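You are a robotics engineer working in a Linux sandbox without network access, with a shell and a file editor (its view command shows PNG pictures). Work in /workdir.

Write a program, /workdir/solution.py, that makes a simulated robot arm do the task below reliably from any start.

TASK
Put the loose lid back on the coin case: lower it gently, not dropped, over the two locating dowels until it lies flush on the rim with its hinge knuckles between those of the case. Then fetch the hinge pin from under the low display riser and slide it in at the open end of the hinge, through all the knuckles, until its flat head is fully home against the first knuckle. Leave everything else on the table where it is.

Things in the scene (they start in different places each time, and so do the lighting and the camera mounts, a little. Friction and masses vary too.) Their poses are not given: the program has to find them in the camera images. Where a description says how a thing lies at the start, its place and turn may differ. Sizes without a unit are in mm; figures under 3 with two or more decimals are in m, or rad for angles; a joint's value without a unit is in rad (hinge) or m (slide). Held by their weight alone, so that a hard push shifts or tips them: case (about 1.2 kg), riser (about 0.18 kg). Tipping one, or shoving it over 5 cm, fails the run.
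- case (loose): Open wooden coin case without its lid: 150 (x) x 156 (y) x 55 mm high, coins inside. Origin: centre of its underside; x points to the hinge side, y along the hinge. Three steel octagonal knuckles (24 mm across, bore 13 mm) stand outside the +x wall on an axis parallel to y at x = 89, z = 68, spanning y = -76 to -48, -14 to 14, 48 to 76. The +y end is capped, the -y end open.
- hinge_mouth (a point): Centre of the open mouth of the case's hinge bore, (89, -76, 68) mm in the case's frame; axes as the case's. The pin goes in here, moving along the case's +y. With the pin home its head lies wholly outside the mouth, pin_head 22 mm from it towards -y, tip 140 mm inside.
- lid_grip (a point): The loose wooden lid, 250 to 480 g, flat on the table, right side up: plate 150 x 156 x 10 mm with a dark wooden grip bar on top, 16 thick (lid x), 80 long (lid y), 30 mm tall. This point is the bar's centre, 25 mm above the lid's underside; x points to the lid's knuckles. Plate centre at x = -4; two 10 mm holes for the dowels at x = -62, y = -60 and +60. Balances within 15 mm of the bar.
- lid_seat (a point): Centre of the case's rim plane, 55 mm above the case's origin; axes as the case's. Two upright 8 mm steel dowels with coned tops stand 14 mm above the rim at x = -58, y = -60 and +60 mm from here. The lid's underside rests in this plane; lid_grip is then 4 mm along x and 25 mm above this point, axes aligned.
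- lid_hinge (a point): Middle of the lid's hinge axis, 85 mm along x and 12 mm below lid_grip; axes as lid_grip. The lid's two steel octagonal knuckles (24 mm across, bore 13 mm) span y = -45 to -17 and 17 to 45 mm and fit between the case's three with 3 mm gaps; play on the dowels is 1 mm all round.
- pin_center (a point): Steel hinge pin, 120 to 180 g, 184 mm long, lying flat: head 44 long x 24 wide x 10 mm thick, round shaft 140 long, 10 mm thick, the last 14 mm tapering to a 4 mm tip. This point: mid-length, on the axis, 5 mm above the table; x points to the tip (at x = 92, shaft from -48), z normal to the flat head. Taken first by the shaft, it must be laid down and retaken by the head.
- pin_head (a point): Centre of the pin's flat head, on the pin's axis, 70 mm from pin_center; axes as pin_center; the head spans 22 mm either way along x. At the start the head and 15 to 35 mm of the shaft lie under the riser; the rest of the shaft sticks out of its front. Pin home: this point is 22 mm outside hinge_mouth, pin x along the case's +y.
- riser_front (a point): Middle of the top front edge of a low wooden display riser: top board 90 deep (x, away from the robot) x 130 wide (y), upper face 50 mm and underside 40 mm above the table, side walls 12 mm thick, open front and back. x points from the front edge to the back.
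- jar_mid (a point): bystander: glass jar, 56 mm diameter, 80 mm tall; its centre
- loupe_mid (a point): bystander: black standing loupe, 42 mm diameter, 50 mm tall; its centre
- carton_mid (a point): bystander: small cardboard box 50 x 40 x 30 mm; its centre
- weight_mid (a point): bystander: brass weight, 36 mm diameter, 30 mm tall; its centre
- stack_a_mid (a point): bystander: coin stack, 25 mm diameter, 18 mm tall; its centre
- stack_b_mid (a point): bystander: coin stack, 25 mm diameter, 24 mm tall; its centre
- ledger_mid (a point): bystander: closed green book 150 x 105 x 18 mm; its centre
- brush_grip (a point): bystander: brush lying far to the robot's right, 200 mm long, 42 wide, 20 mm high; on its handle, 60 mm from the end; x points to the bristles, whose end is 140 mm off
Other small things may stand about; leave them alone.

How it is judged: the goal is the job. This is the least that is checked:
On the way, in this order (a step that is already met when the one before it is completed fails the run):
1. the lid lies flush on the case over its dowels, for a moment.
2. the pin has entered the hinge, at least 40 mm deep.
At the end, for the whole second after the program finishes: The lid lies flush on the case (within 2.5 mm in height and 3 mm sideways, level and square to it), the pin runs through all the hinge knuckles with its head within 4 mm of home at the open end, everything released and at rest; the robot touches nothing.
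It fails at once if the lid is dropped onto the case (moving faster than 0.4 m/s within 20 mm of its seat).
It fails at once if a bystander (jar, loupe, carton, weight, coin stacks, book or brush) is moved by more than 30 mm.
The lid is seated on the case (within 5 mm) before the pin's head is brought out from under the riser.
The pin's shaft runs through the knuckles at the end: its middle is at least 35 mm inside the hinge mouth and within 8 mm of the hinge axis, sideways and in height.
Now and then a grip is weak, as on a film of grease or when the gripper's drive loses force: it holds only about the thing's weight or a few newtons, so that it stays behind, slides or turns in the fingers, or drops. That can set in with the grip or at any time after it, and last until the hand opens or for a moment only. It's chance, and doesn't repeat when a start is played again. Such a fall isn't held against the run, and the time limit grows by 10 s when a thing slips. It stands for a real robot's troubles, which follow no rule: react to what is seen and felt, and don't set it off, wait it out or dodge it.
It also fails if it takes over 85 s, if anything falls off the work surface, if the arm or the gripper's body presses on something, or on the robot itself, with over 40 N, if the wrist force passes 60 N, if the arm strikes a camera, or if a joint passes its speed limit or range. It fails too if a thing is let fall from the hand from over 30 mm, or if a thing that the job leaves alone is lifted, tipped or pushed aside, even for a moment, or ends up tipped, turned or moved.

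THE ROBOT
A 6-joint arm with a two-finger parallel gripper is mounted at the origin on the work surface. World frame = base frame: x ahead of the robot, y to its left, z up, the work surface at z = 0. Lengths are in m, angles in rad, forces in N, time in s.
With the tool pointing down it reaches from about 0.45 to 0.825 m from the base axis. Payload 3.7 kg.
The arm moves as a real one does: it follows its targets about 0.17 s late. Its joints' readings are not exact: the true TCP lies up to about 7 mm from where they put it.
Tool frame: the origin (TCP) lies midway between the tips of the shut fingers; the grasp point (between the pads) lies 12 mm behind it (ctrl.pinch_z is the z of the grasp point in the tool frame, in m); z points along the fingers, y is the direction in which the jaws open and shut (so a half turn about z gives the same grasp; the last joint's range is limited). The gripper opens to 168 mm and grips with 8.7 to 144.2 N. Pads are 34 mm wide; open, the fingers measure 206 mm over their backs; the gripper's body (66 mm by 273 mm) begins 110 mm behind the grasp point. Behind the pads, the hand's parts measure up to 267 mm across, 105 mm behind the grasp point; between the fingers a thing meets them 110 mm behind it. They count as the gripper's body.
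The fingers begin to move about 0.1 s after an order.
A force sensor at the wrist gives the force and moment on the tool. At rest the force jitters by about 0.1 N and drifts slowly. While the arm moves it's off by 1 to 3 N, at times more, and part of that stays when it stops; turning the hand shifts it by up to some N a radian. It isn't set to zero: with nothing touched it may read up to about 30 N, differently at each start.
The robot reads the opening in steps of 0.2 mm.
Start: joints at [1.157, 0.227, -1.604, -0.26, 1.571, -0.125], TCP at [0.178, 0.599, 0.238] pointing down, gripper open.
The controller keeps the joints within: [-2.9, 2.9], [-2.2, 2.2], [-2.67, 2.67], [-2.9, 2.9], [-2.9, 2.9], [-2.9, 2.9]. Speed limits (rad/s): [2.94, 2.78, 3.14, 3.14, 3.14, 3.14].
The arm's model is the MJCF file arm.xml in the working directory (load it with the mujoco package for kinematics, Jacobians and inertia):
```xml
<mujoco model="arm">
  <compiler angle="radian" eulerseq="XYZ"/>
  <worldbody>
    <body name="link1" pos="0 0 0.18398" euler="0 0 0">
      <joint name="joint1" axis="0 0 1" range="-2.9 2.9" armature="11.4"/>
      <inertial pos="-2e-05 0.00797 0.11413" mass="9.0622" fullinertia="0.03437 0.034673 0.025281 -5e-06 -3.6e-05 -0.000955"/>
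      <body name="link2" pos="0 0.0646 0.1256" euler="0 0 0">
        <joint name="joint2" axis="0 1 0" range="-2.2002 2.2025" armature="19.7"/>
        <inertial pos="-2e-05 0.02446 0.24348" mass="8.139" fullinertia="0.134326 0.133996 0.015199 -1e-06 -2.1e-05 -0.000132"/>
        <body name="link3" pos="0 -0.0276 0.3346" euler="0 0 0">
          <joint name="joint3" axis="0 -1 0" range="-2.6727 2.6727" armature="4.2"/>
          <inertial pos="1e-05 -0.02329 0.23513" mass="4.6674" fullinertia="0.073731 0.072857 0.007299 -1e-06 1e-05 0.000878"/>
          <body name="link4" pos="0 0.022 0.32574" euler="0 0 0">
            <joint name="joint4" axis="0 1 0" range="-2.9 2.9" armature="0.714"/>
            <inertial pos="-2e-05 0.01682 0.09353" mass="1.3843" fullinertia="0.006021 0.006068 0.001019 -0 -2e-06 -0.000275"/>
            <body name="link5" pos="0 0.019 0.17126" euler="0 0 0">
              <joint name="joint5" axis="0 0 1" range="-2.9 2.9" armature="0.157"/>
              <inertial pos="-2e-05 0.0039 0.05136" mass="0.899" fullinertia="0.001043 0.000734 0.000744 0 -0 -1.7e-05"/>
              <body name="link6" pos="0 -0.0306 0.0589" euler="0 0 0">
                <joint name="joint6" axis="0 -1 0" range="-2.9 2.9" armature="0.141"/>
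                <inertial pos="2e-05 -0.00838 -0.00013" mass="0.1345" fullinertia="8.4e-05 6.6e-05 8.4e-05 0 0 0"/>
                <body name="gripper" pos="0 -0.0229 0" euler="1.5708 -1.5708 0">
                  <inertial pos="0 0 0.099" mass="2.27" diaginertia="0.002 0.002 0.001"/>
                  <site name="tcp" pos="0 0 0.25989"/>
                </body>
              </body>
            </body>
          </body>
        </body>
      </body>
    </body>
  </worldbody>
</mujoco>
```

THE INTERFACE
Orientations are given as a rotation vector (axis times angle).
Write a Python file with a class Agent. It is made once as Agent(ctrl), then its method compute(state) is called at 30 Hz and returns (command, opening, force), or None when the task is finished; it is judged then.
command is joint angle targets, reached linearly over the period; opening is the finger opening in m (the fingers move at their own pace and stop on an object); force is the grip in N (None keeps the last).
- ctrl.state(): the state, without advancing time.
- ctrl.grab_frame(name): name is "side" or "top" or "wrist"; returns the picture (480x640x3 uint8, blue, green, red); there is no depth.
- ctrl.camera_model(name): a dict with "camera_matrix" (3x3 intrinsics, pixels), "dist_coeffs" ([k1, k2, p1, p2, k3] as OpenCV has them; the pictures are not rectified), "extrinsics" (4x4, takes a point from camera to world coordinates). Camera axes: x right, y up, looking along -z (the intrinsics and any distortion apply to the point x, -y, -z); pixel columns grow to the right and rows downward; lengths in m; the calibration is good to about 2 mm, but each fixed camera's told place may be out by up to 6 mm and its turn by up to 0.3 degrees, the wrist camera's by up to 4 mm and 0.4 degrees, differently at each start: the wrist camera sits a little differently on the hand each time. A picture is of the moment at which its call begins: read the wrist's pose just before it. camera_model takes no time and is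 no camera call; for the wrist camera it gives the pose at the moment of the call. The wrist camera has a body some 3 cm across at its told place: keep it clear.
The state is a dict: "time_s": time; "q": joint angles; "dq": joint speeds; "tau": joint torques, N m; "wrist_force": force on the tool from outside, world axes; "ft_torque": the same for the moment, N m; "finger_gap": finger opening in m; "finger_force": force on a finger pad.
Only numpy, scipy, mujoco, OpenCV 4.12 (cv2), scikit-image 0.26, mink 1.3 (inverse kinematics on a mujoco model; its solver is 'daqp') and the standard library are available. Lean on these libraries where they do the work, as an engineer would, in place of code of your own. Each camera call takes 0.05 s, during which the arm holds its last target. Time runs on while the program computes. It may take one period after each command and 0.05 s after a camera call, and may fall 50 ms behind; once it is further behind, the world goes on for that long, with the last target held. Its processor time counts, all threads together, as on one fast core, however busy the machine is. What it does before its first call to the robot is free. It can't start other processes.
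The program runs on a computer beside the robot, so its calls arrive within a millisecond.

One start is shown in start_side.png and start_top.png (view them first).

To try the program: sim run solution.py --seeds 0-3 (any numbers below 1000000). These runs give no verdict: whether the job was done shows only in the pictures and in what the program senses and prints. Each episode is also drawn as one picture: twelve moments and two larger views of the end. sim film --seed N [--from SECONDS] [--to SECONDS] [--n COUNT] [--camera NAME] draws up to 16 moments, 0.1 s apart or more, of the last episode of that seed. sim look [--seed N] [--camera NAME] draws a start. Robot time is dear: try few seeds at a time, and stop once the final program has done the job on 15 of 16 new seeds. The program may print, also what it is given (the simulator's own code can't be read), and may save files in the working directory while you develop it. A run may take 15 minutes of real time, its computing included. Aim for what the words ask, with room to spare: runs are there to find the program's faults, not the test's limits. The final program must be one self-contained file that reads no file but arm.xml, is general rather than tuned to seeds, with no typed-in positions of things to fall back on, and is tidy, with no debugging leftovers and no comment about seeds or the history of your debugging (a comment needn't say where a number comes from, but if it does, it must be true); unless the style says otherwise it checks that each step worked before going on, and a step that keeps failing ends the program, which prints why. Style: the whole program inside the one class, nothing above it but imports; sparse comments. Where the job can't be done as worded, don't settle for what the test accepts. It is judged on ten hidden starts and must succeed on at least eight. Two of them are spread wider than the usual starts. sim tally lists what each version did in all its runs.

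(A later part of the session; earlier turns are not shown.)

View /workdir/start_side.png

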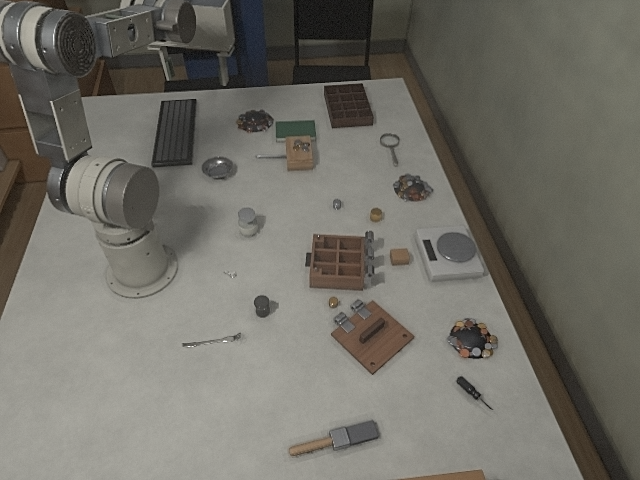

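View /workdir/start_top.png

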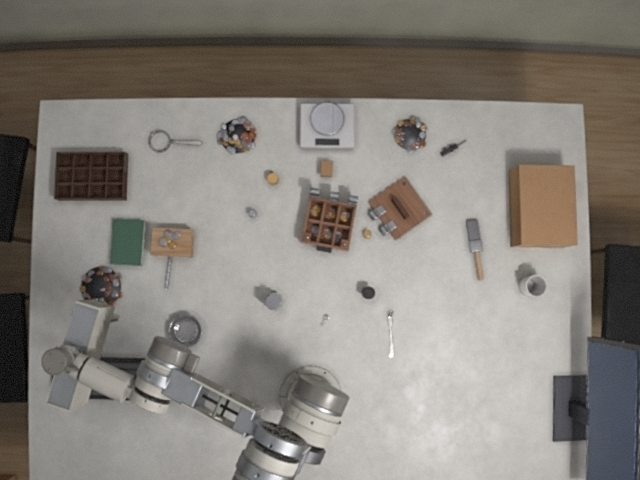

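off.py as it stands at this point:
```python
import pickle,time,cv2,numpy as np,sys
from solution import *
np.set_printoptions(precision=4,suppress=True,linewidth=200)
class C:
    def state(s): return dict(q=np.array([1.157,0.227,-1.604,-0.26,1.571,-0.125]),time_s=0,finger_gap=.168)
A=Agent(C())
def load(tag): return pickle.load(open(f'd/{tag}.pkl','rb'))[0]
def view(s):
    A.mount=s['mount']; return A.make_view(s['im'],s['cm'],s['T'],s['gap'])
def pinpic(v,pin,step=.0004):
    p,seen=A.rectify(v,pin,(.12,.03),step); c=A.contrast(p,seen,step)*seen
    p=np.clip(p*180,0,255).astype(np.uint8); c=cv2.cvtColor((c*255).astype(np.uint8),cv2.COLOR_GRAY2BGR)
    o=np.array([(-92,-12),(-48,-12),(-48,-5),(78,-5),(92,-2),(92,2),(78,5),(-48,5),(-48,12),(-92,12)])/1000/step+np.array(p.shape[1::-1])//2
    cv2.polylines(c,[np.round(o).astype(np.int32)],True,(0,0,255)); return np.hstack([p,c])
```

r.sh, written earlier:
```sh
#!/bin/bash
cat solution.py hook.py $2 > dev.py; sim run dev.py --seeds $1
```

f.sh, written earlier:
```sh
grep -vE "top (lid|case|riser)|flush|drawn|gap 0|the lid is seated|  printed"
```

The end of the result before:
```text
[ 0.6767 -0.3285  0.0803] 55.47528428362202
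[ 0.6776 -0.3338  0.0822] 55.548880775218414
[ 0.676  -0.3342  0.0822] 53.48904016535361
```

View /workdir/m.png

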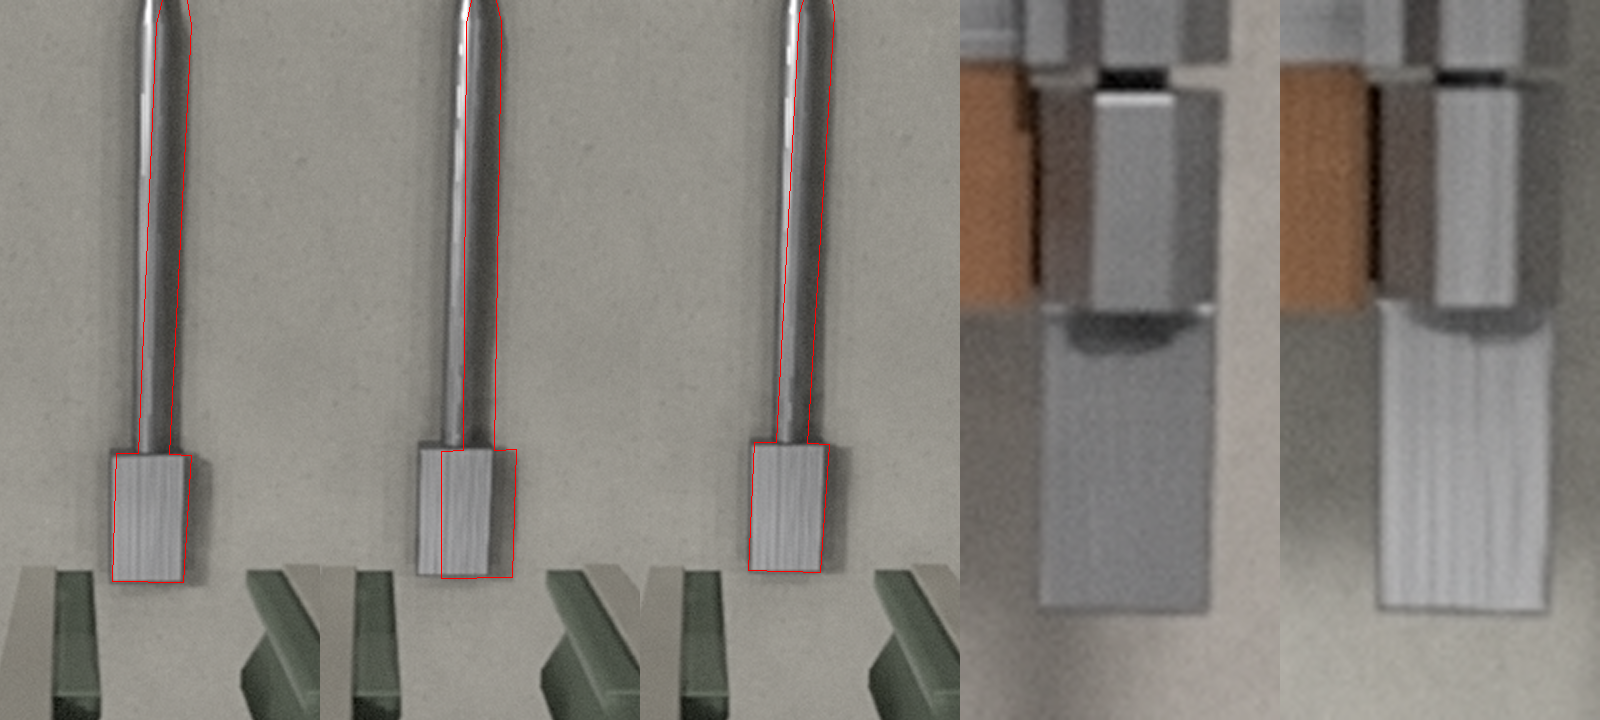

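```bash
cd /workdir; mkdir -p keep; cat > collect.py <<'E'
from off import *
import glob,os
B=pickle.load(open('keep/bench.pkl','rb')) if os.path.exists('keep/bench.pkl') else {}
for f in glob.glob('d/[0-9]*.pkl'):
    for s in load(f[2:6]):
        if s['T'] is not None and not s.get('load') and s['known'].get('pin') is not None and 0.07<s['T'][2,3]<0.095: B[(f[2:6],round(s['t'],1))]=s
pickle.dump(B,open('keep/bench.pkl','wb')); print(len(B))
E
python collect.py; cat > bench.py <<'E'
from off import *
B=pickle.load(open('keep/bench.pkl','rb'))
def shape(x,y):
    shaft=np.maximum(abs(y) - np.interp(x, (0.078, 0.092), (0.005, 0.002)), abs(x - 0.01) - 0.082)
    return np.minimum(shaft, np.maximum(abs(y) - 0.012, abs(x + 0.07) - 0.022))
def run(v,frame,half,yaws,step,g0,blur,soft,inner,hw,tint):
    I=cv2.GaussianBlur(v['image'],(0,0),blur); sh=np.dstack([np.log(I.mean(2)+.05),v['shades'][...,1]*tint])
    nx,ny=np.round(np.array((.108,.036))/step).astype(int)
    shades,seen=A.rectify(v,sh,frame,np.add(half,(nx*step,ny*step)),step)
    dy,dx=np.gradient(shades,axis=(0,1)); slope=dx+1j*dy; power=(abs(slope)**2).sum(2)+1e-9; g=power**.5
    g=np.maximum(g-soft*cv2.GaussianBlur(g,(0,0),2.),0)
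    st=seen*g/(g+g0); db=(slope**2).sum(2)/power*st; F=np.dstack([db.real,db.imag,st,seen]).astype(np.float32)
    grid=(np.arange(-nx,nx+1)+1j*np.arange(-ny,ny+1)[:,None])*step; out=[]
    for yaw in yaws:
        t=grid*np.exp(-1j*yaw); d=shape(t.real,t.imag); dy,dx=np.gradient(d/step)
        band=np.exp(-(d/max(.8*step,.0007))**2)*(np.hypot(dx,dy)<1.2)*np.where(t.real<-.046,hw,1); ring=(d>.007)&(d<.013); inn=(d<-.003)&(t.real<-.05)
        band=band/band.sum(); n=(dx+1j*dy)**2
        out.append(cv2.matchTemplate(F,np.dstack([band*n.real,band*n.imag,-.3*ring/ring.sum()-inner*inn/inn.sum(),-.15*band*.025/g0]).astype(np.float32),cv2.TM_CCORR))
    S=np.array(out); k,r,c=np.unravel_index(S.argmax(),S.shape); yy=(np.arange(S.shape[1])-S.shape[1]//2)*step
    x0=-.07 if head else .0
    lat=yy[None,:,None]+np.sin(yaws)[:,None,None]*x0+0*S; rival=S[abs(lat-lat[k,r,c])>.0035].max()
    return frame@A.pose(((c-S.shape[2]//2)*step,yy[r],0),yaws[k]),S.max(),rival
cfg=[(.0008,.025,.8,0,0,1,1),(.0008,.06,.6,0,0,1,1),(.0008,.06,.6,0,.3,2,1),(.0008,.04,.6,.7,0,1,1),(.0008,.04,.6,.7,.3,2,1),(.0008,.04,.6,.7,.3,2,2)]
R=[];o=[]
for key,s in sorted(B.items()):
    v=view(s); pin=s['known']['pin']; head=s['gap']>.03; A.where=s['known']
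    if A.under_riser(pin): A.hide(v,'riser',s['known']['riser'],.004)
    res=[run(v,A.raised(pin,.004),(.02 if head else 0,.014),np.linspace(-.1,.1,13),*c) for c in cfg]
    ref=res[-2][0]; p=(-.07,0,0) if head else (0,0,0)
    print(key,'H' if head else 'S',' | '.join('%5.1f %.2f %.2f'%(A.apply(np.linalg.inv(ref)@T,p)[1]*1e3,a,b/a) for T,a,b in res))
    q=np.array([(-92,-12,0),(-48,-12,0),(-48,-5,0),(78,-5,0),(92,-2,0),(92,2,0),(78,5,0),(-48,5,0),(-48,12,0),(-92,12,0)])/1000
    im=cv2.resize(s['im'],None,fx=1.5,fy=1.5,interpolation=cv2.INTER_CUBIC); uv=A.project(v,A.apply(ref,q))*1.5+.25
    cv2.polylines(im,[np.round(uv).astype(np.int32)],True,(0,0,255)); c=int(uv[:,0].mean()); o.append(im[:520,c-70:c+70])
while len(o)%13: o.append(0*o[0])
cv2.imwrite('m.png',np.vstack([np.hstack(o[i:i+13]) for i in range(0,len(o),13)]))
E
python bench.py
```

View /workdir/m.png

```text
18
('0282', 28.6) H   1.4 0.26 0.95 |   1.4 0.25 0.92 |   1.4 0.18 0.92 |  -0.0 0.21 0.77 |  -0.0 0.15 0.77 |   0.0 0.15 0.77
('0282', 45.3) H  -4.4 0.35 0.99 |  -4.4 0.32 0.96 |   0.0 0.27 0.80 |  -4.4 0.21 0.98 |   0.0 0.20 0.68 |   0.0 0.21 0.62
('1471', 30.4) H   0.0 0.25 0.94 |   0.0 0.22 0.95 |   0.0 0.16 0.94 |   0.0 0.15 0.91 |   0.0 0.11 0.89 |   0.0 0.12 0.83
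('1471', 46.9) H   0.0 0.45 0.71 |   0.0 0.43 0.68 |   0.0 0.33 0.52 |   0.0 0.32 0.49 |   0.0 0.25 0.35 |   0.0 0.27 0.29
('2537', 23.5) H   1.5 0.27 0.96 |   1.5 0.25 0.93 |   1.5 0.18 0.93 |   0.0 0.20 0.75 |   0.0 0.15 0.74 |   0.0 0.15 0.77
('2537', 36.5) H   0.0 0.42 0.82 |   0.0 0.40 0.85 |   0.0 0.36 0.69 |   0.0 0.30 0.76 |   0.0 0.28 0.58 |   0.0 0.32 0.49
('4279', 26.8) H   1.9 0.20 0.89 |   1.9 0.19 0.88 |   1.9 0.14 0.88 |   0.0 0.16 0.80 |   0.0 0.12 0.79 |   0.0 0.12 0.80
('4279', 42.0) H  -0.0 0.40 0.90 |  -0.0 0.39 0.86 |  -6.7 0.25 0.98 |  -0.0 0.32 0.66 |  -0.0 0.21 0.84 |  -0.0 0.21 0.96
('5342', 24.6) H  -3.6 0.32 1.00 |   1.2 0.29 1.00 |  -3.6 0.22 1.00 |  -0.0 0.19 0.96 |  -0.0 0.15 0.97 |   1.2 0.15 0.96
('5342', 41.1) H  -5.9 0.41 1.00 |  -5.9 0.39 0.97 |  -0.3 0.32 0.76 |  -5.9 0.26 0.87 |   0.0 0.21 0.74 |  -0.3 0.28 0.56
('5342', 50.0) H   0.0 0.44 0.95 |   0.0 0.41 0.96 |   0.0 0.36 0.72 |   0.0 0.26 0.98 |   0.0 0.26 0.69 |   0.0 0.31 0.58
('5342', 56.5) H  -0.0 0.44 0.96 |  -0.0 0.41 0.98 |  -0.0 0.36 0.73 |  -7.6 0.27 0.92 |  -0.0 0.24 0.76 |  -0.0 0.31 0.58
('9815', 25.1) H   0.0 0.26 0.90 |   0.0 0.24 0.87 |   0.0 0.18 0.87 |  -0.0 0.18 0.79 |  -0.0 0.14 0.79 |  -0.0 0.14 0.79
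('9815', 36.4) H   4.3 0.32 0.95 |   4.3 0.31 0.93 |   0.0 0.24 0.77 |   4.3 0.23 0.79 |   0.0 0.16 0.83 |  -1.3 0.21 0.63
('9815', 49.7) H  -0.0 0.44 0.82 |  -0.0 0.41 0.82 |  -0.0 0.30 0.69 |  -0.0 0.30 0.72 |  -0.0 0.23 0.60 |  -0.0 0.27 0.53
('9850', 27.5) H   0.3 0.20 0.88 |   0.3 0.19 0.85 |   0.3 0.14 0.85 |  -0.0 0.13 0.72 |  -0.0 0.10 0.72 |  -0.0 0.12 0.78
('9850', 38.5) H   0.8 0.24 0.68 |   0.0 0.23 0.81 |   0.0 0.17 0.50 |   0.0 0.14 0.86 |   0.0 0.12 0.52 |   0.0 0.15 0.37
('9850', 54.0) H   0.0 0.44 0.79 |   0.0 0.42 0.81 |   0.0 0.36 0.67 |   0.0 0.31 0.68 |   0.0 0.29 0.54 |   0.0 0.32 0.48
```

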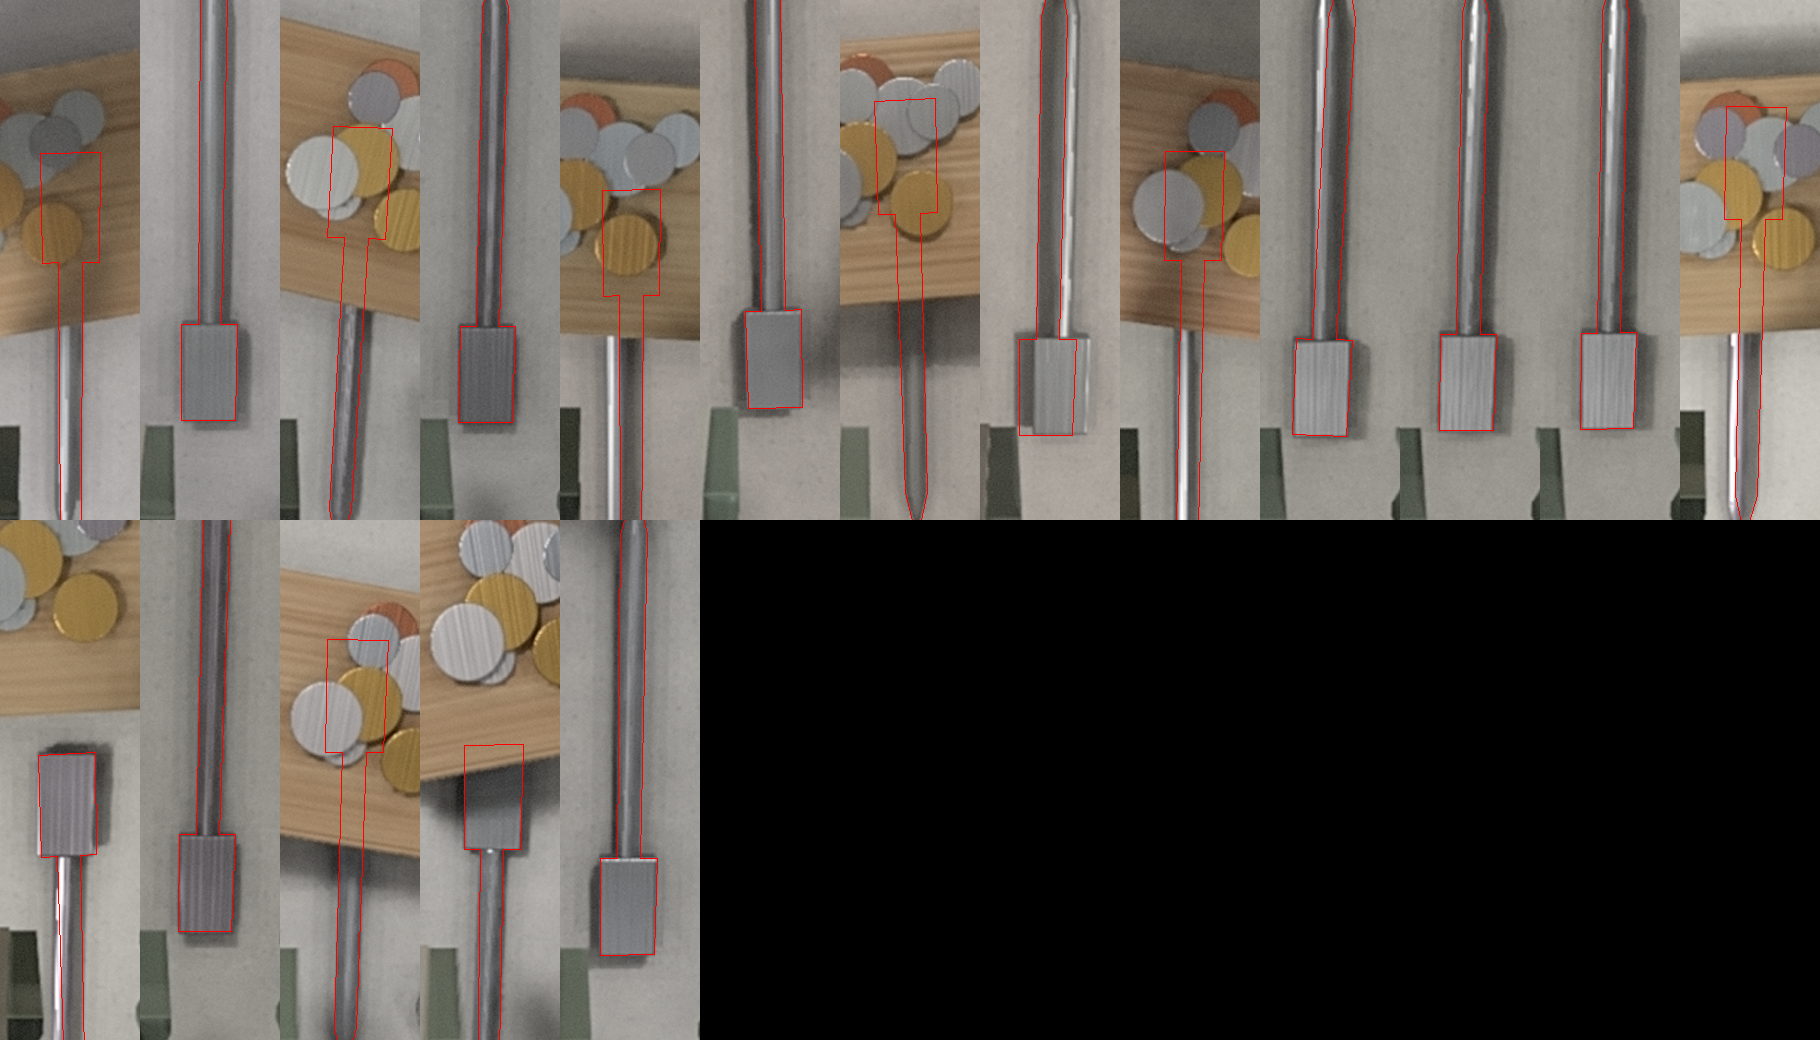

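```bash
cd /workdir && wc solution.py && sed -n 1,480p solution.py
```

```bash
cd /workdir && sed -n 481,1100p solution.py
```

```bash
cd /workdir && for f in r.sh f.sh hook.py x_slip.py ed.py off.py bench.py collect.py sh.py lg.py; do echo "=== $f"; cat $f; done; sim tally
```

```text
 1029  6325 54074 solution.py
import itertools

import cv2
import mink
import mujoco
import numpy as np
from scipy.optimize import least_squares
from scipy.spatial.transform import Rotation


class Agent:
    """Seats the lid on the coin case, then fetches the hinge pin and slides it home."""

    DT = 1 / 30
    DOWN = np.diag([1.0, -1, -1, 1])
    UP = np.array([0.0, 0, 1])
    SPEEDS = np.array([2.94, 2.78, 3.14, 3.14, 3.14, 3.14])
    CREEP = 0.0032
    CARRY = 0.125
    RIM = 0.055
    HEAD_GRIP = -0.076
    SENSOR_ARM = 0.27
    CELL = 0.003
    MAP_CENTRE, MAP_HALF = np.array([0.57, 0, 0.02]), np.array([0.39, 0.69])

    # Boxes in mm as (x0, x1, y0, y1, z0, z1), from the centre of the thing's underside or of the pin.
    KNUCKLES = [(73, 102, y - 14, y + 14, 35, 81) for y in (-62, 0, 62)]
    LEAVES = [(46, 102, y - 14, y + 14, 0, 25) for y in (-31, 31)]
    LATCH = (-87, -73, -24, 24, 20, 58)
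    BAR = (-4, 12, -40, 40, 10, 40)
    SOLIDS = {
        "case": [(-75, 75, -78, 78, 0, 55), LATCH] + KNUCKLES,
        "lid": [(-75, 75, -78, 78, 0, 10), BAR] + LEAVES,
        "riser": [(-44.6, 44.6, -64.6, 64.6, 40, 50)] + [(-42, 42, y - 4, y + 4, 0, 30) for y in (-56, 56)],
        "pin": [(-92, -48, -12, 12, -5, 5), (-48, 92, -5, 5, -5, 5)],
    }
    # Plan views: their height, then rectangles in mm with their redness and darkness.
    PLANS = {
        "case": (0.055, [((-75, 75, -78, 78), 1.0, 0.4)]
                 + [((x - 31, x + 31, y - 21, y + 21), 0.9, 0.7) for x in (-35, 35) for y in (-49, 0, 49)]
                 + [((-70, -42, y - 14, y + 14), 1.0, 0.4) for y in (-63, 63)]
                 + [((77, 101, y - 14, y + 14), 0.0, 0.25) for y in (-62, 0, 62)]
                 + [((-87, -75, -24, 24), 0.0, 0.7)]),
        "lid": (0.010, [((-75, 75, -78, 78), 1.0, 0.4), ((-6, 14, -40, 40), 0.8, 0.7)]
                + [((46, 101, y - 14, y + 14), 0.0, 0.25) for y in (-31, 31)]),
        "riser": (0.050, [((-45, 45, -65, 65), 0.8, 0.0), ((-18, 18, -22, 22), 0.4, 0.0)]),
    }

    class Setback(Exception):
        pass

    def __init__(self, ctrl):
        cv2.setNumThreads(1)
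        self.ctrl = ctrl
        self.model = mujoco.MjModel.from_xml_path("arm.xml")
        self.data = mujoco.MjData(self.model)
        self.arm = mink.Configuration(self.model)
        self.task = mink.FrameTask("tcp", "site", position_cost=1.0, orientation_cost=0.5)
        self.limits = [mink.ConfigurationLimit(self.model, min_distance_from_limits=0.02)]
        self.state = ctrl.state()
        self.arm.update(self.state["q"])
        self.goal = self.tool()
        self.opening, self.grip = self.state["finger_gap"], 40.0
        self.wrenches = []
        self.mount = np.eye(4)
        self.calibrated = False
        self.load = None
        self.where = {}
        self.astray = set()
        self.busy = np.ones(2 * np.round(self.MAP_HALF[::-1] / self.CELL).astype(int) + 1, np.uint8)
        self.table = 0.0
        self.lid_start = self.shift = self.berth = self.hinge = None
        self.steps = self.job()

    def compute(self, state):
        self.state = state
        self.wrenches.append(np.r_[state["wrist_force"], state["ft_torque"]])
        try:
            next(self.steps)
        except StopIteration:
            return None
        return self.arm.q, self.opening, self.grip

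    def say(self, text):
        print(f"{self.state['time_s']:5.1f} s  {text}")

    # ---- the job

    def job(self):
        try:
            yield from self.persist(self.survey)
            yield from self.persist(self.seat_lid)
            self.say("the lid is seated")
            yield from self.persist(self.fit_pin)
            self.say("the pin is home")
        except self.Setback as why:
            self.say(f"giving up: {why}")

    def persist(self, step, tries=5):
        for attempt in range(tries):
            try:
                if attempt:
                    yield from self.free_hand()
                return (yield from step())
            except self.Setback as why:
                if attempt == tries - 1:
                    raise
                self.say(f"trying again: {why}")

    def free_hand(self):
        """After a setback, put down whatever is still held and get clear."""
        if self.load:
            name, held, _ = self.load
            if self.goal[2, 3] < self.table + 0.045:
                rest = self.level(self.goal @ held, self.table + (0.005 if name == "pin" else 0))
                yield from self.set_down(rest @ np.linalg.inv(held), unsure=True)
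            else:
                yield from self.carry_down(self.lid_start if name == "lid" else self.free_spot(), unsure=True)
        elif self.state["finger_gap"] > 0.003 and self.opening == 0:
            yield from self.release()
        yield from self.rise()

    def survey(self):
        top = self.look("top")
        self.chart(top, 0.022)
        for name, yaws in (("lid", range(0, 360, 8)), ("case", range(-66, 67, 6)), ("riser", range(-77, 78, 7))):
            T, score = self.search(top, name, self.MAP_CENTRE * (1, 1, 0), (0.26, 0.6), np.radians(yaws), 0.005)
            self.note(f"top {name} {score:.2f}", T)
            if score < 0.35:
                raise self.Setback(f"the top camera does not show the {name}")
            self.hide(top, name, T)
            self.where[name] = T
        rough = self.where["case"]
        self.opening = 0.168
        view = yield from self.overlook(self.apply(rough, (0.075, -0.04, 0)), self.yaw(rough), 0.26, ahead=0.055)
        case = self.locate(view, "case")
        offset = (case - rough)[:3, 3]
        self.busy = np.roll(self.busy, np.round(offset[1::-1] / self.CELL).astype(int), axis=(0, 1))
        for name in ("lid", "riser"):
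            self.where[name] = self.pose(offset) @ self.where[name]
        self.mark(self.where["lid"], (-0.087, 0.112), (-0.09, 0.09), 0)
        self.mark(case, (-0.11, 0.125), (-0.105, 0.105), 0)
        self.hide(view, "case", case)
        self.hide(view, "lid", self.where["lid"], 0.012)
        self.chart(view, 0.07, case[:3, 3], 0.17)
        self.shift = self.plan_shift(case, self.find_jar(view, case))
        for T in (case, case @ self.shift):
            self.mark(T, (-0.087, 0.102), (-0.08, 0.08), 1)

    # ---- the lid

    def seat_lid(self):
        if "lid" in self.astray:
            yield from self.find_lid()
        side = min((1, -1), key=lambda s: abs(self.twist(self.where["lid"] @ self.pose(yaw=s * np.pi / 2))) - 0.5 * s)
        hold = self.pose((0.004, 0, 0.010), side * np.pi / 2) @ self.DOWN
        seated = self.is_flush(self.where["lid"])
        if not seated and self.apart(self.where["lid"], self.where["case"])[0] > 0.16:
            yield from self.inspect("case", hold, 0.17)
        if self.berth is None:
            self.berth = self.where["case"] @ self.shift
        if not seated or self.must_shift():
            held = yield from self.take_lid(hold)
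            if not seated:
                yield from self.rise(speed=0.15, settle=0.3)
                self.lid_in_hand(self.look(), held, 0.004, 0.05)
                if self.state["finger_force"] < 0.6 * self.grip:
                    raise self.Setback("the grip on the lid is weak")
                yield from self.lower_lid(held)
            if self.must_shift():
                yield from self.shift_case()
            yield from self.release()
            self.where["lid"] = self.raised(self.where["case"], self.RIM)
            yield from self.rise(0.11)
        self.astray.add("lid")
        if not self.is_flush((yield from self.inspect("lid", hold, 0.17, lean=0.05))):
            raise self.Setback("the lid does not lie flush")
        if self.must_shift():
            raise self.Setback("the jar is still in the pin's way")
        self.hinge = self.hinge_of(self.where["lid"])
        yield from self.sight_hinge()

    def sight_hinge(self):
        """Measure the hinge from close to where the pin will start, so that the arm's errors mostly cancel."""
        self.opening = 0.11
        view = yield from self.overlook(self.hinge[:3, 3], self.yaw(self.hinge), 0.115, ahead=0.08)
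        self.refit_hinge(view)

    def refit_hinge(self, view):
        height = self.where["lid"][2, 3]
        self.where["lid"] = self.level(self.locate(view, "lid"), height)
        self.hinge = self.hinge_of(self.where["lid"])
        self.astray.discard("case")

    def hinge_of(self, lid):
        return self.level(lid) @ self.pose((0.089, -0.076, 0.013), np.pi / 2)

    def is_flush(self, lid):
        """Only a lid that is over its dowels can lie level at the rim's height. If so, it shows where the case is."""
        case = self.where["case"]
        heights = self.apply(lid, [(-0.058, -0.06, 0), (-0.058, 0.06, 0), (0.075, 0, 0)])[:, 2] - case[2, 3] - self.RIM
        self.note(f"flush {heights * 1000}", lid)
        if abs(heights).max() > 0.0025 or self.apart(lid, case)[1] > 0.6:
            return False
        self.where["case"] = self.level(lid, case[2, 3])
        return True

    def must_shift(self):
        distance, angle = self.apart(self.where["case"], self.berth)
        return not np.allclose(self.shift, np.eye(4)) and distance + 0.2 * angle > 0.008

    def find_lid(self):
        self.opening = 0.168
        last = self.where["lid"]
        view = yield from self.overlook(last[:3, 3], np.arctan2(last[1, 3], last[0, 3]), 0.26, ahead=0.02)
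        fits = []
        for lift in (0, 0.03, 0.06):
            centre = np.r_[last[:2, 3], self.table + lift]
            rough, _ = self.search(view, "lid", centre, (0.11, 0.11), np.radians(range(0, 360, 6)), 0.004)
            fits.append(self.fit(view, "lid", rough, 0.2, (16, 10, 6, 3, 3)))
            self.note(f"stray lid {fits[-1][1]:.2f}", fits[-1][0])
        self.where["lid"], share = max(fits, key=lambda fit: fit[1])
        if share < 0.45:
            raise self.Setback("the lid is not to be seen the right way up")

    def take_lid(self, hold):
        lid = yield from self.inspect("lid", hold, self.where["lid"][2, 3] + 0.13, 0.1 if "lid" in self.astray else 0.004)
        if self.lid_start is None:
            self.lid_start = lid
        self.opening = 0.04
        touched = yield from self.touch_down(lid @ hold, 0.003 if self.calibrated else 0.0065)
        self.astray.add("lid")
        yield from self.clasp("lid", np.linalg.inv(hold), 0.016, 70.0)
        view = self.look()
        lid, share = self.fit(view, "lid", lid, 0.004 if self.tilt(lid) == 0 else 0.05, (20, 10, 5, 3, 3))
        if share < 0.6:
            raise self.Setback("the gripped lid is not to be seen")
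        to_tool = np.linalg.inv(view["tool"])
        held = to_tool @ (self.level(lid) if self.tilt(lid) < 0.025 else lid)
        if not self.calibrated:
            held = self.calibrate(held @ hold, (to_tool @ touched)[2, 3]) @ held
        self.load = ("lid", held, self.load[2])
        return held

    def calibrate(self, grasp, depth):
        """Correct the wrist camera's mount: the gripped bar lies midway between the jaws, on the touched plate."""
        fix = self.pose(yaw=-self.yaw(grasp))
        fix[1:3, 3] = np.array([0, depth]) - (fix @ grasp)[1:3, 3]
        self.note("mount", fix)
        self.mount, self.calibrated = fix, True
        self.table -= fix[2, 3]
        self.lid_start = self.raised(self.lid_start, -fix[2, 3])
        case = self.where["case"]
        hand = self.down(case[:3, 3], self.yaw(case) + self.yaw(np.linalg.inv(self.lid_start) @ self.goal))
        self.where["case"] = self.level(self.pose(hand[:3, :3] @ fix[:3, 3]) @ case @ self.pose(yaw=-self.yaw(fix)))
        return fix

    def lid_in_hand(self, view, held, slide, turn):
        lid, share = self.fit(view, "lid", view["tool"] @ held, 0.05, (24, 12, 6, 3, 3))
        now = np.linalg.inv(view["tool"]) @ lid
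        distance, angle = self.apart(now, held)
        self.note(f"held {share:.2f}", np.linalg.inv(held) @ now)
        if share < 0.55 or distance > slide or angle > turn:
            raise self.Setback("the lid has slipped in the fingers")
        return held if distance < 0.0012 and angle < 0.02 else now

    def lower_lid(self, held):
        for _ in range(2):
            above = lambda dz: self.raised(self.where["case"], self.RIM + dz) @ np.linalg.inv(held)
            yield from self.travel(above(0.065) @ self.pose((-0.055, 0, 0)), 0.25)
            view = self.look()
            held = self.lid_in_hand(view, held, 0.012, 0.12)
            self.hide(view, "lid", view["tool"] @ held)
            case, share = self.fit(view, "case", self.where["case"], reaches=(24, 12, 6, 3, 3))
            self.note(f"hover {share:.2f}", np.linalg.inv(self.where["case"]) @ case)
            if share < 0.6:
                raise self.Setback("the case is not where it was")
            distance, angle = self.apart(self.level(case), self.where["case"])
            if distance > 0.0015 or angle > 0.015:
                self.where["case"] = self.level(case)
            yield from self.move(above(0.036), 0.15, settle=0.3)
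            late = yield from self.feel(-self.UP, 0.036, 0.003, 6.0, 0.016, 0.006, give=0.001)
            self.note(f"seat late {late}")
            if late is None or late > -0.004:
                return
        raise self.Setback("the lid does not go down over the dowels")

    def shift_case(self):
        """Draw the case by its seated lid until the pin's way is clear of the jar."""
        self.say("turning the case a little: the jar stands in the pin's way")
        case, start = self.where["case"], self.raised(self.goal, 0.0015)
        change = np.linalg.inv(case) @ self.berth
        play = 0.001 / np.linalg.norm(self.apply(change, (-0.058, 0, 0)) + (0.058, 0, 0) + 0.06 * self.UP * self.yaw(change))
        yield from self.move(start)
        for share in (1 + play, 1):
            moved = case @ self.pose(share * change[:3, 3] * (1, 1, 0), share * self.yaw(change))
            yield from self.move(moved @ np.linalg.inv(case) @ start, 0.025, spin=0.2, settle=0.3)
        self.where["case"] = moved
        yield from self.feel(-self.UP, 0.0015, 0.002, 6.0, 0.006, 0.006)

    # ---- the pin

    def fit_pin(self):
        pin = self.where.get("pin")
        if pin is None:
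            pin = yield from self.find_pin_under_riser()
        elif self.in_hinge(pin) and (depth := (yield from self.measure_depth())) is not None:
            return (yield from self.finish(depth))
        elif "pin" in self.astray:
            pin = yield from self.find_stray_pin()
        if not self.head_is_free(pin):
            yield from self.relay_pin(pin)
        if "case" in self.astray:
            yield from self.sight_hinge()
        held = yield from self.take_pin(self.pose((self.HEAD_GRIP, 0, -0.005)) @ self.DOWN, 0.024, 0.002, 0.04)
        yield from self.rise(speed=0.15)
        yield from self.present_pin(held)
        yield from self.slide_in(held)
        yield from self.finish((yield from self.measure_depth()))

    def finish(self, depth):
        for _ in range(3):
            if depth is None:
                raise self.Setback("the pin is not in the hinge")
            if depth > 0.138:
                return
            self.say(f"the pin is {140 - depth * 1000:.0f} mm short of home")
            sag = min(0.003 / max(depth, 0.03), 0.1) if depth < 0.118 else 0.0
            pin = self.hinge @ self.pose((0, 0, -0.0015), 0, (0, -sag, 0)) @ self.pose((depth - 0.092, 0, 0))
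            hold = self.pose((self.HEAD_GRIP, 0, -0.004)) @ self.DOWN
            self.opening = 0.036
            yield from self.move(self.raised(pin @ hold, 0.03))
            yield from self.move(pin @ hold, 0.06, settle=0.25)
            yield from self.clasp("pin", np.linalg.inv(hold), 0.024, 100.0)
            yield from self.move(self.hinge @ self.pose((depth - 0.092, 0, 0)) @ hold, 0.03, settle=0.3)
            yield from self.slide_in(np.linalg.inv(hold))
            depth = yield from self.measure_depth()
        if depth is None or depth <= 0.138:
            raise self.Setback("the pin does not go home")

    def in_hinge(self, pin):
        tip = self.apply(np.linalg.inv(self.hinge) @ pin, (0.092, 0, 0))
        return tip[0] > 0.005 and np.hypot(*tip[1:]) < 0.02

    def head_is_free(self, pin):
        head = pin @ self.pose((self.HEAD_GRIP, 0, 0))
        return (self.clearance(head[None, None, :3, 3])[0, 0] > 0.045 and not self.under_riser(pin)
                and abs(self.twist(head)) < 2.5 and 0.45 < np.hypot(*head[:2, 3]) < 0.8
                and abs(pin[2, 3] - self.table) < 0.012 and self.tilt(pin) == 0)

    def under_riser(self, pin):
        points = self.apply(np.linalg.inv(self.where["riser"]) @ pin, np.outer(np.linspace(-0.094, 0.094, 11), (1, 0, 0)))
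        return (abs(points) < (0.046, 0.06, 0.03)).all(1).any()

    def find_pin_under_riser(self):
        self.opening = 0.168
        rough = self.where["riser"]
        view = yield from self.overlook(self.apply(rough, (-0.045, 0, 0)), self.yaw(rough), 0.22, ahead=0.07)
        riser = self.locate(view, "riser")
        self.hide(view, "riser", riser)
        pin = self.locate_pin(view, riser @ self.pose((-0.068, 0, 0.005), np.pi), (0.025, 0.04), 0.4, 0.0015, 0.12)
        self.mark(pin, (-0.03, 0.11), (-0.025, 0.025), 0)
        self.hide(view, "pin", pin, 0.016)
        self.chart(view, 0.07, self.apply(riser, (-0.15, 0, 0)), 0.13)
        return pin

    def find_stray_pin(self):
        self.opening = 0.168
        last = self.where["pin"]
        view = yield from self.overlook(last[:3, 3], np.arctan2(last[1, 3], last[0, 3]), 0.26, ahead=0.02)
        lid = self.where["lid"]
        self.hide(view, "pin", self.hinge @ self.pose((0.05, 0, 0)), 0.01, parts=[1])
        found = []
        for z in (self.table + 0.005, lid[2, 3] + 0.015):
            covered = dict(view, clear=view["clear"].copy())
            if z < lid[2, 3] and self.under_riser(self.level(last, z)):
                self.hide(covered, "riser", self.where["riser"])
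            found.append((*self.match_pin(covered, self.level(last, z), (0.13, 0.13), np.pi, 0.0025), covered))
            self.note(f"stray pin {found[-1][1]:.2f}", found[-1][0])
        rough, _, view = max(found, key=lambda f: f[1])
        return self.locate_pin(view, rough, (0.008, 0.008), 0.08, 0.0015, 0.2)

    def take_pin(self, hold, width, doubt, slack):
        """Grip the pin, which may lie up to slack along its axis from where it was last known."""
        self.astray.add("pin")
        self.opening = width + 0.014
        pin = self.where["pin"]
        yield from self.travel(self.raised(pin @ hold, 0.085), settle=0.35)
        view = self.look()
        if self.under_riser(pin):
            self.hide(view, "riser", self.where["riser"], 0.004)
        rough, _ = self.match_pin(view, pin, (slack, 0.014), 0.1, 0.0015)
        pin = self.locate_pin(view, rough, (min(slack, 0.003), 0.002), 0.015, 0.0008, 0.13)
        touched = yield from self.touch_down(pin @ hold, doubt)
        if abs(touched[2, 3] - self.table) < 0.012:
            self.table = touched[2, 3]
        yield from self.clasp("pin", np.linalg.inv(hold), width, 100.0)
        held = np.linalg.inv(hold @ self.pose((0, 0, touched[2, 3] - self.tool()[2, 3])))
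        held[0, 3] = (np.linalg.inv(self.tool()) @ pin)[0, 3]
        self.load = ("pin", held, self.load[2])
        return held

    def check_pin_grip(self, slide):
        """Check that the pin still sits in the fingers as it was taken, give or take slide along its axis."""
        view, (name, held, gap) = self.look(), self.load
        expected = view["tool"] @ held
        pin, score = self.match_pin(view, expected, (slide, 0.002), 0.02 if slide else 0.008, 0.001)
        _, rival = self.match_pin(view, pin, (0.006, 0.01), 0.08, 0.001)
        self.note(f"pin grip {score:.2f} {rival:.2f}", np.linalg.inv(expected) @ pin)
        if score < max(0.07, 0.65 * rival):
            raise self.Setback("the pin has slipped in the fingers")
        held = held @ self.pose(((np.linalg.inv(expected) @ pin)[0, 3], 0, 0))
        self.load, self.where["pin"] = (name, held, gap), view["tool"] @ held

    def present_pin(self, held):
        """Bring the tip before the hinge's mouth by way of the first knuckle's top, which lifts a drooping pin."""
        tip_at = lambda depth, dz: self.hinge @ self.pose((depth - 0.092, 0, dz)) @ np.linalg.inv(held)
        yield from self.travel(tip_at(-0.01, 0.065), 0.25, settle=0.1)
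        self.check_pin_grip(0.0)
        yield from self.move(tip_at(0.024, 0.05), 0.15, settle=0.25)
        zero = self.wrench(3)
        yield from self.move(tip_at(0.024, 0.0185), 0.08, settle=0.35)
        lifting = (self.wrench(3) - zero)[3:] @ -self.hinge[:3, 1]
        self.note(f"lifting {lifting:.3f}")
        if lifting > 0.2:
            self.say("levelling the pin on the knuckle")
            yield from self.move(tip_at(0.024, 0.0165), 0.02)
            for self.grip in (15.0, 100.0):
                yield from self.wait(0.4)
        if self.state["finger_force"] < 0.6 * self.grip:
            raise self.Setback("the grip on the pin is weak")
        yield from self.move(tip_at(-0.008, 0.022), 0.12)
        yield from self.move(tip_at(-0.008, 0), 0.1, settle=0.35)

    def relay_pin(self, pin):
        """Take the pin by its shaft and lay it down where its head can be gripped."""
        covered = self.under_riser(pin)
        hold = self.plan_shaft_grip(pin, covered)
        yield from self.take_pin(hold, 0.010, 0.004, 0.0)
        if covered:
            clear = self.plan_pull(self.where["pin"], hold[:3, 3]) @ hold
            yield from self.move(self.raised(self.goal, 0.018), 0.1, settle=0.1)
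            yield from self.move(self.level(clear, self.goal[2, 3]) @ self.DOWN, 0.1, spin=0.6, settle=0.25)
            self.check_pin_grip(0.025)
            if self.under_riser(self.where["pin"]):
                raise self.Setback("the pin's head is still under the riser")
        yield from self.rise(speed=0.15)
        yield from self.carry_down(self.free_spot(), unsure=False)

    def slide_in(self, held):
        way, zero = self.hinge[:3, 0], self.wrench(4)
        tip = lambda: self.apply(np.linalg.inv(self.hinge) @ self.tool() @ held, (0.092, 0, 0))
        for _ in range(3):
            late = yield from self.feel(way, 0.14 - tip()[0], 0.002, 1.6, 0.026, 0.006, give=0.0015, zero=zero)
            self.note(f"home late {late}")
            if late is None or late > -0.004 or np.hypot(*tip()[1:]) > 0.005:
                break
            yield from self.move(self.pose(-0.004 * way) @ self.goal, 0.04)
        self.note(f"tip {tip() * 1000}")
        if tip()[0] < 0.035 or np.hypot(*tip()[1:]) > 0.005:
            self.astray.add("case")
            yield from self.move(self.pose(-(tip()[0] + 0.012) * way) @ self.goal, 0.05)
            raise self.Setback("the pin does not enter the hinge")
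        yield from self.release(0.008)
        yield from self.move(self.pose(-0.003 * way) @ self.goal, 0.1)
        yield from self.rise(0.11)

    def measure_depth(self):
        """How far the pin's tip is inside the hinge, or None if the pin is not there."""
        self.opening = 0.11
        view = yield from self.overlook(self.hinge[:3, 3], self.yaw(self.hinge), 0.17, ahead=0.05)
        self.refit_hinge(view)
        self.blank(view, self.hinge, (-0.002, 0.2), (-0.022, 0.18), (-0.06, 0.014))
        pin, score = self.match_pin(view, self.hinge @ self.pose((-0.012, 0, -0.001)), (0.066, 0.004), 0.0, 0.0005)
        self.note(f"depth {score:.2f}", np.linalg.inv(self.hinge) @ pin @ self.pose((0.092, 0, 0)))
        if score < 0.06:
            self.where["pin"] = self.level(self.hinge @ self.pose((-0.08, 0, 0)), self.table)
            return None
        self.where["pin"] = pin
        return (np.linalg.inv(self.hinge) @ pin)[0, 3] + 0.092
```

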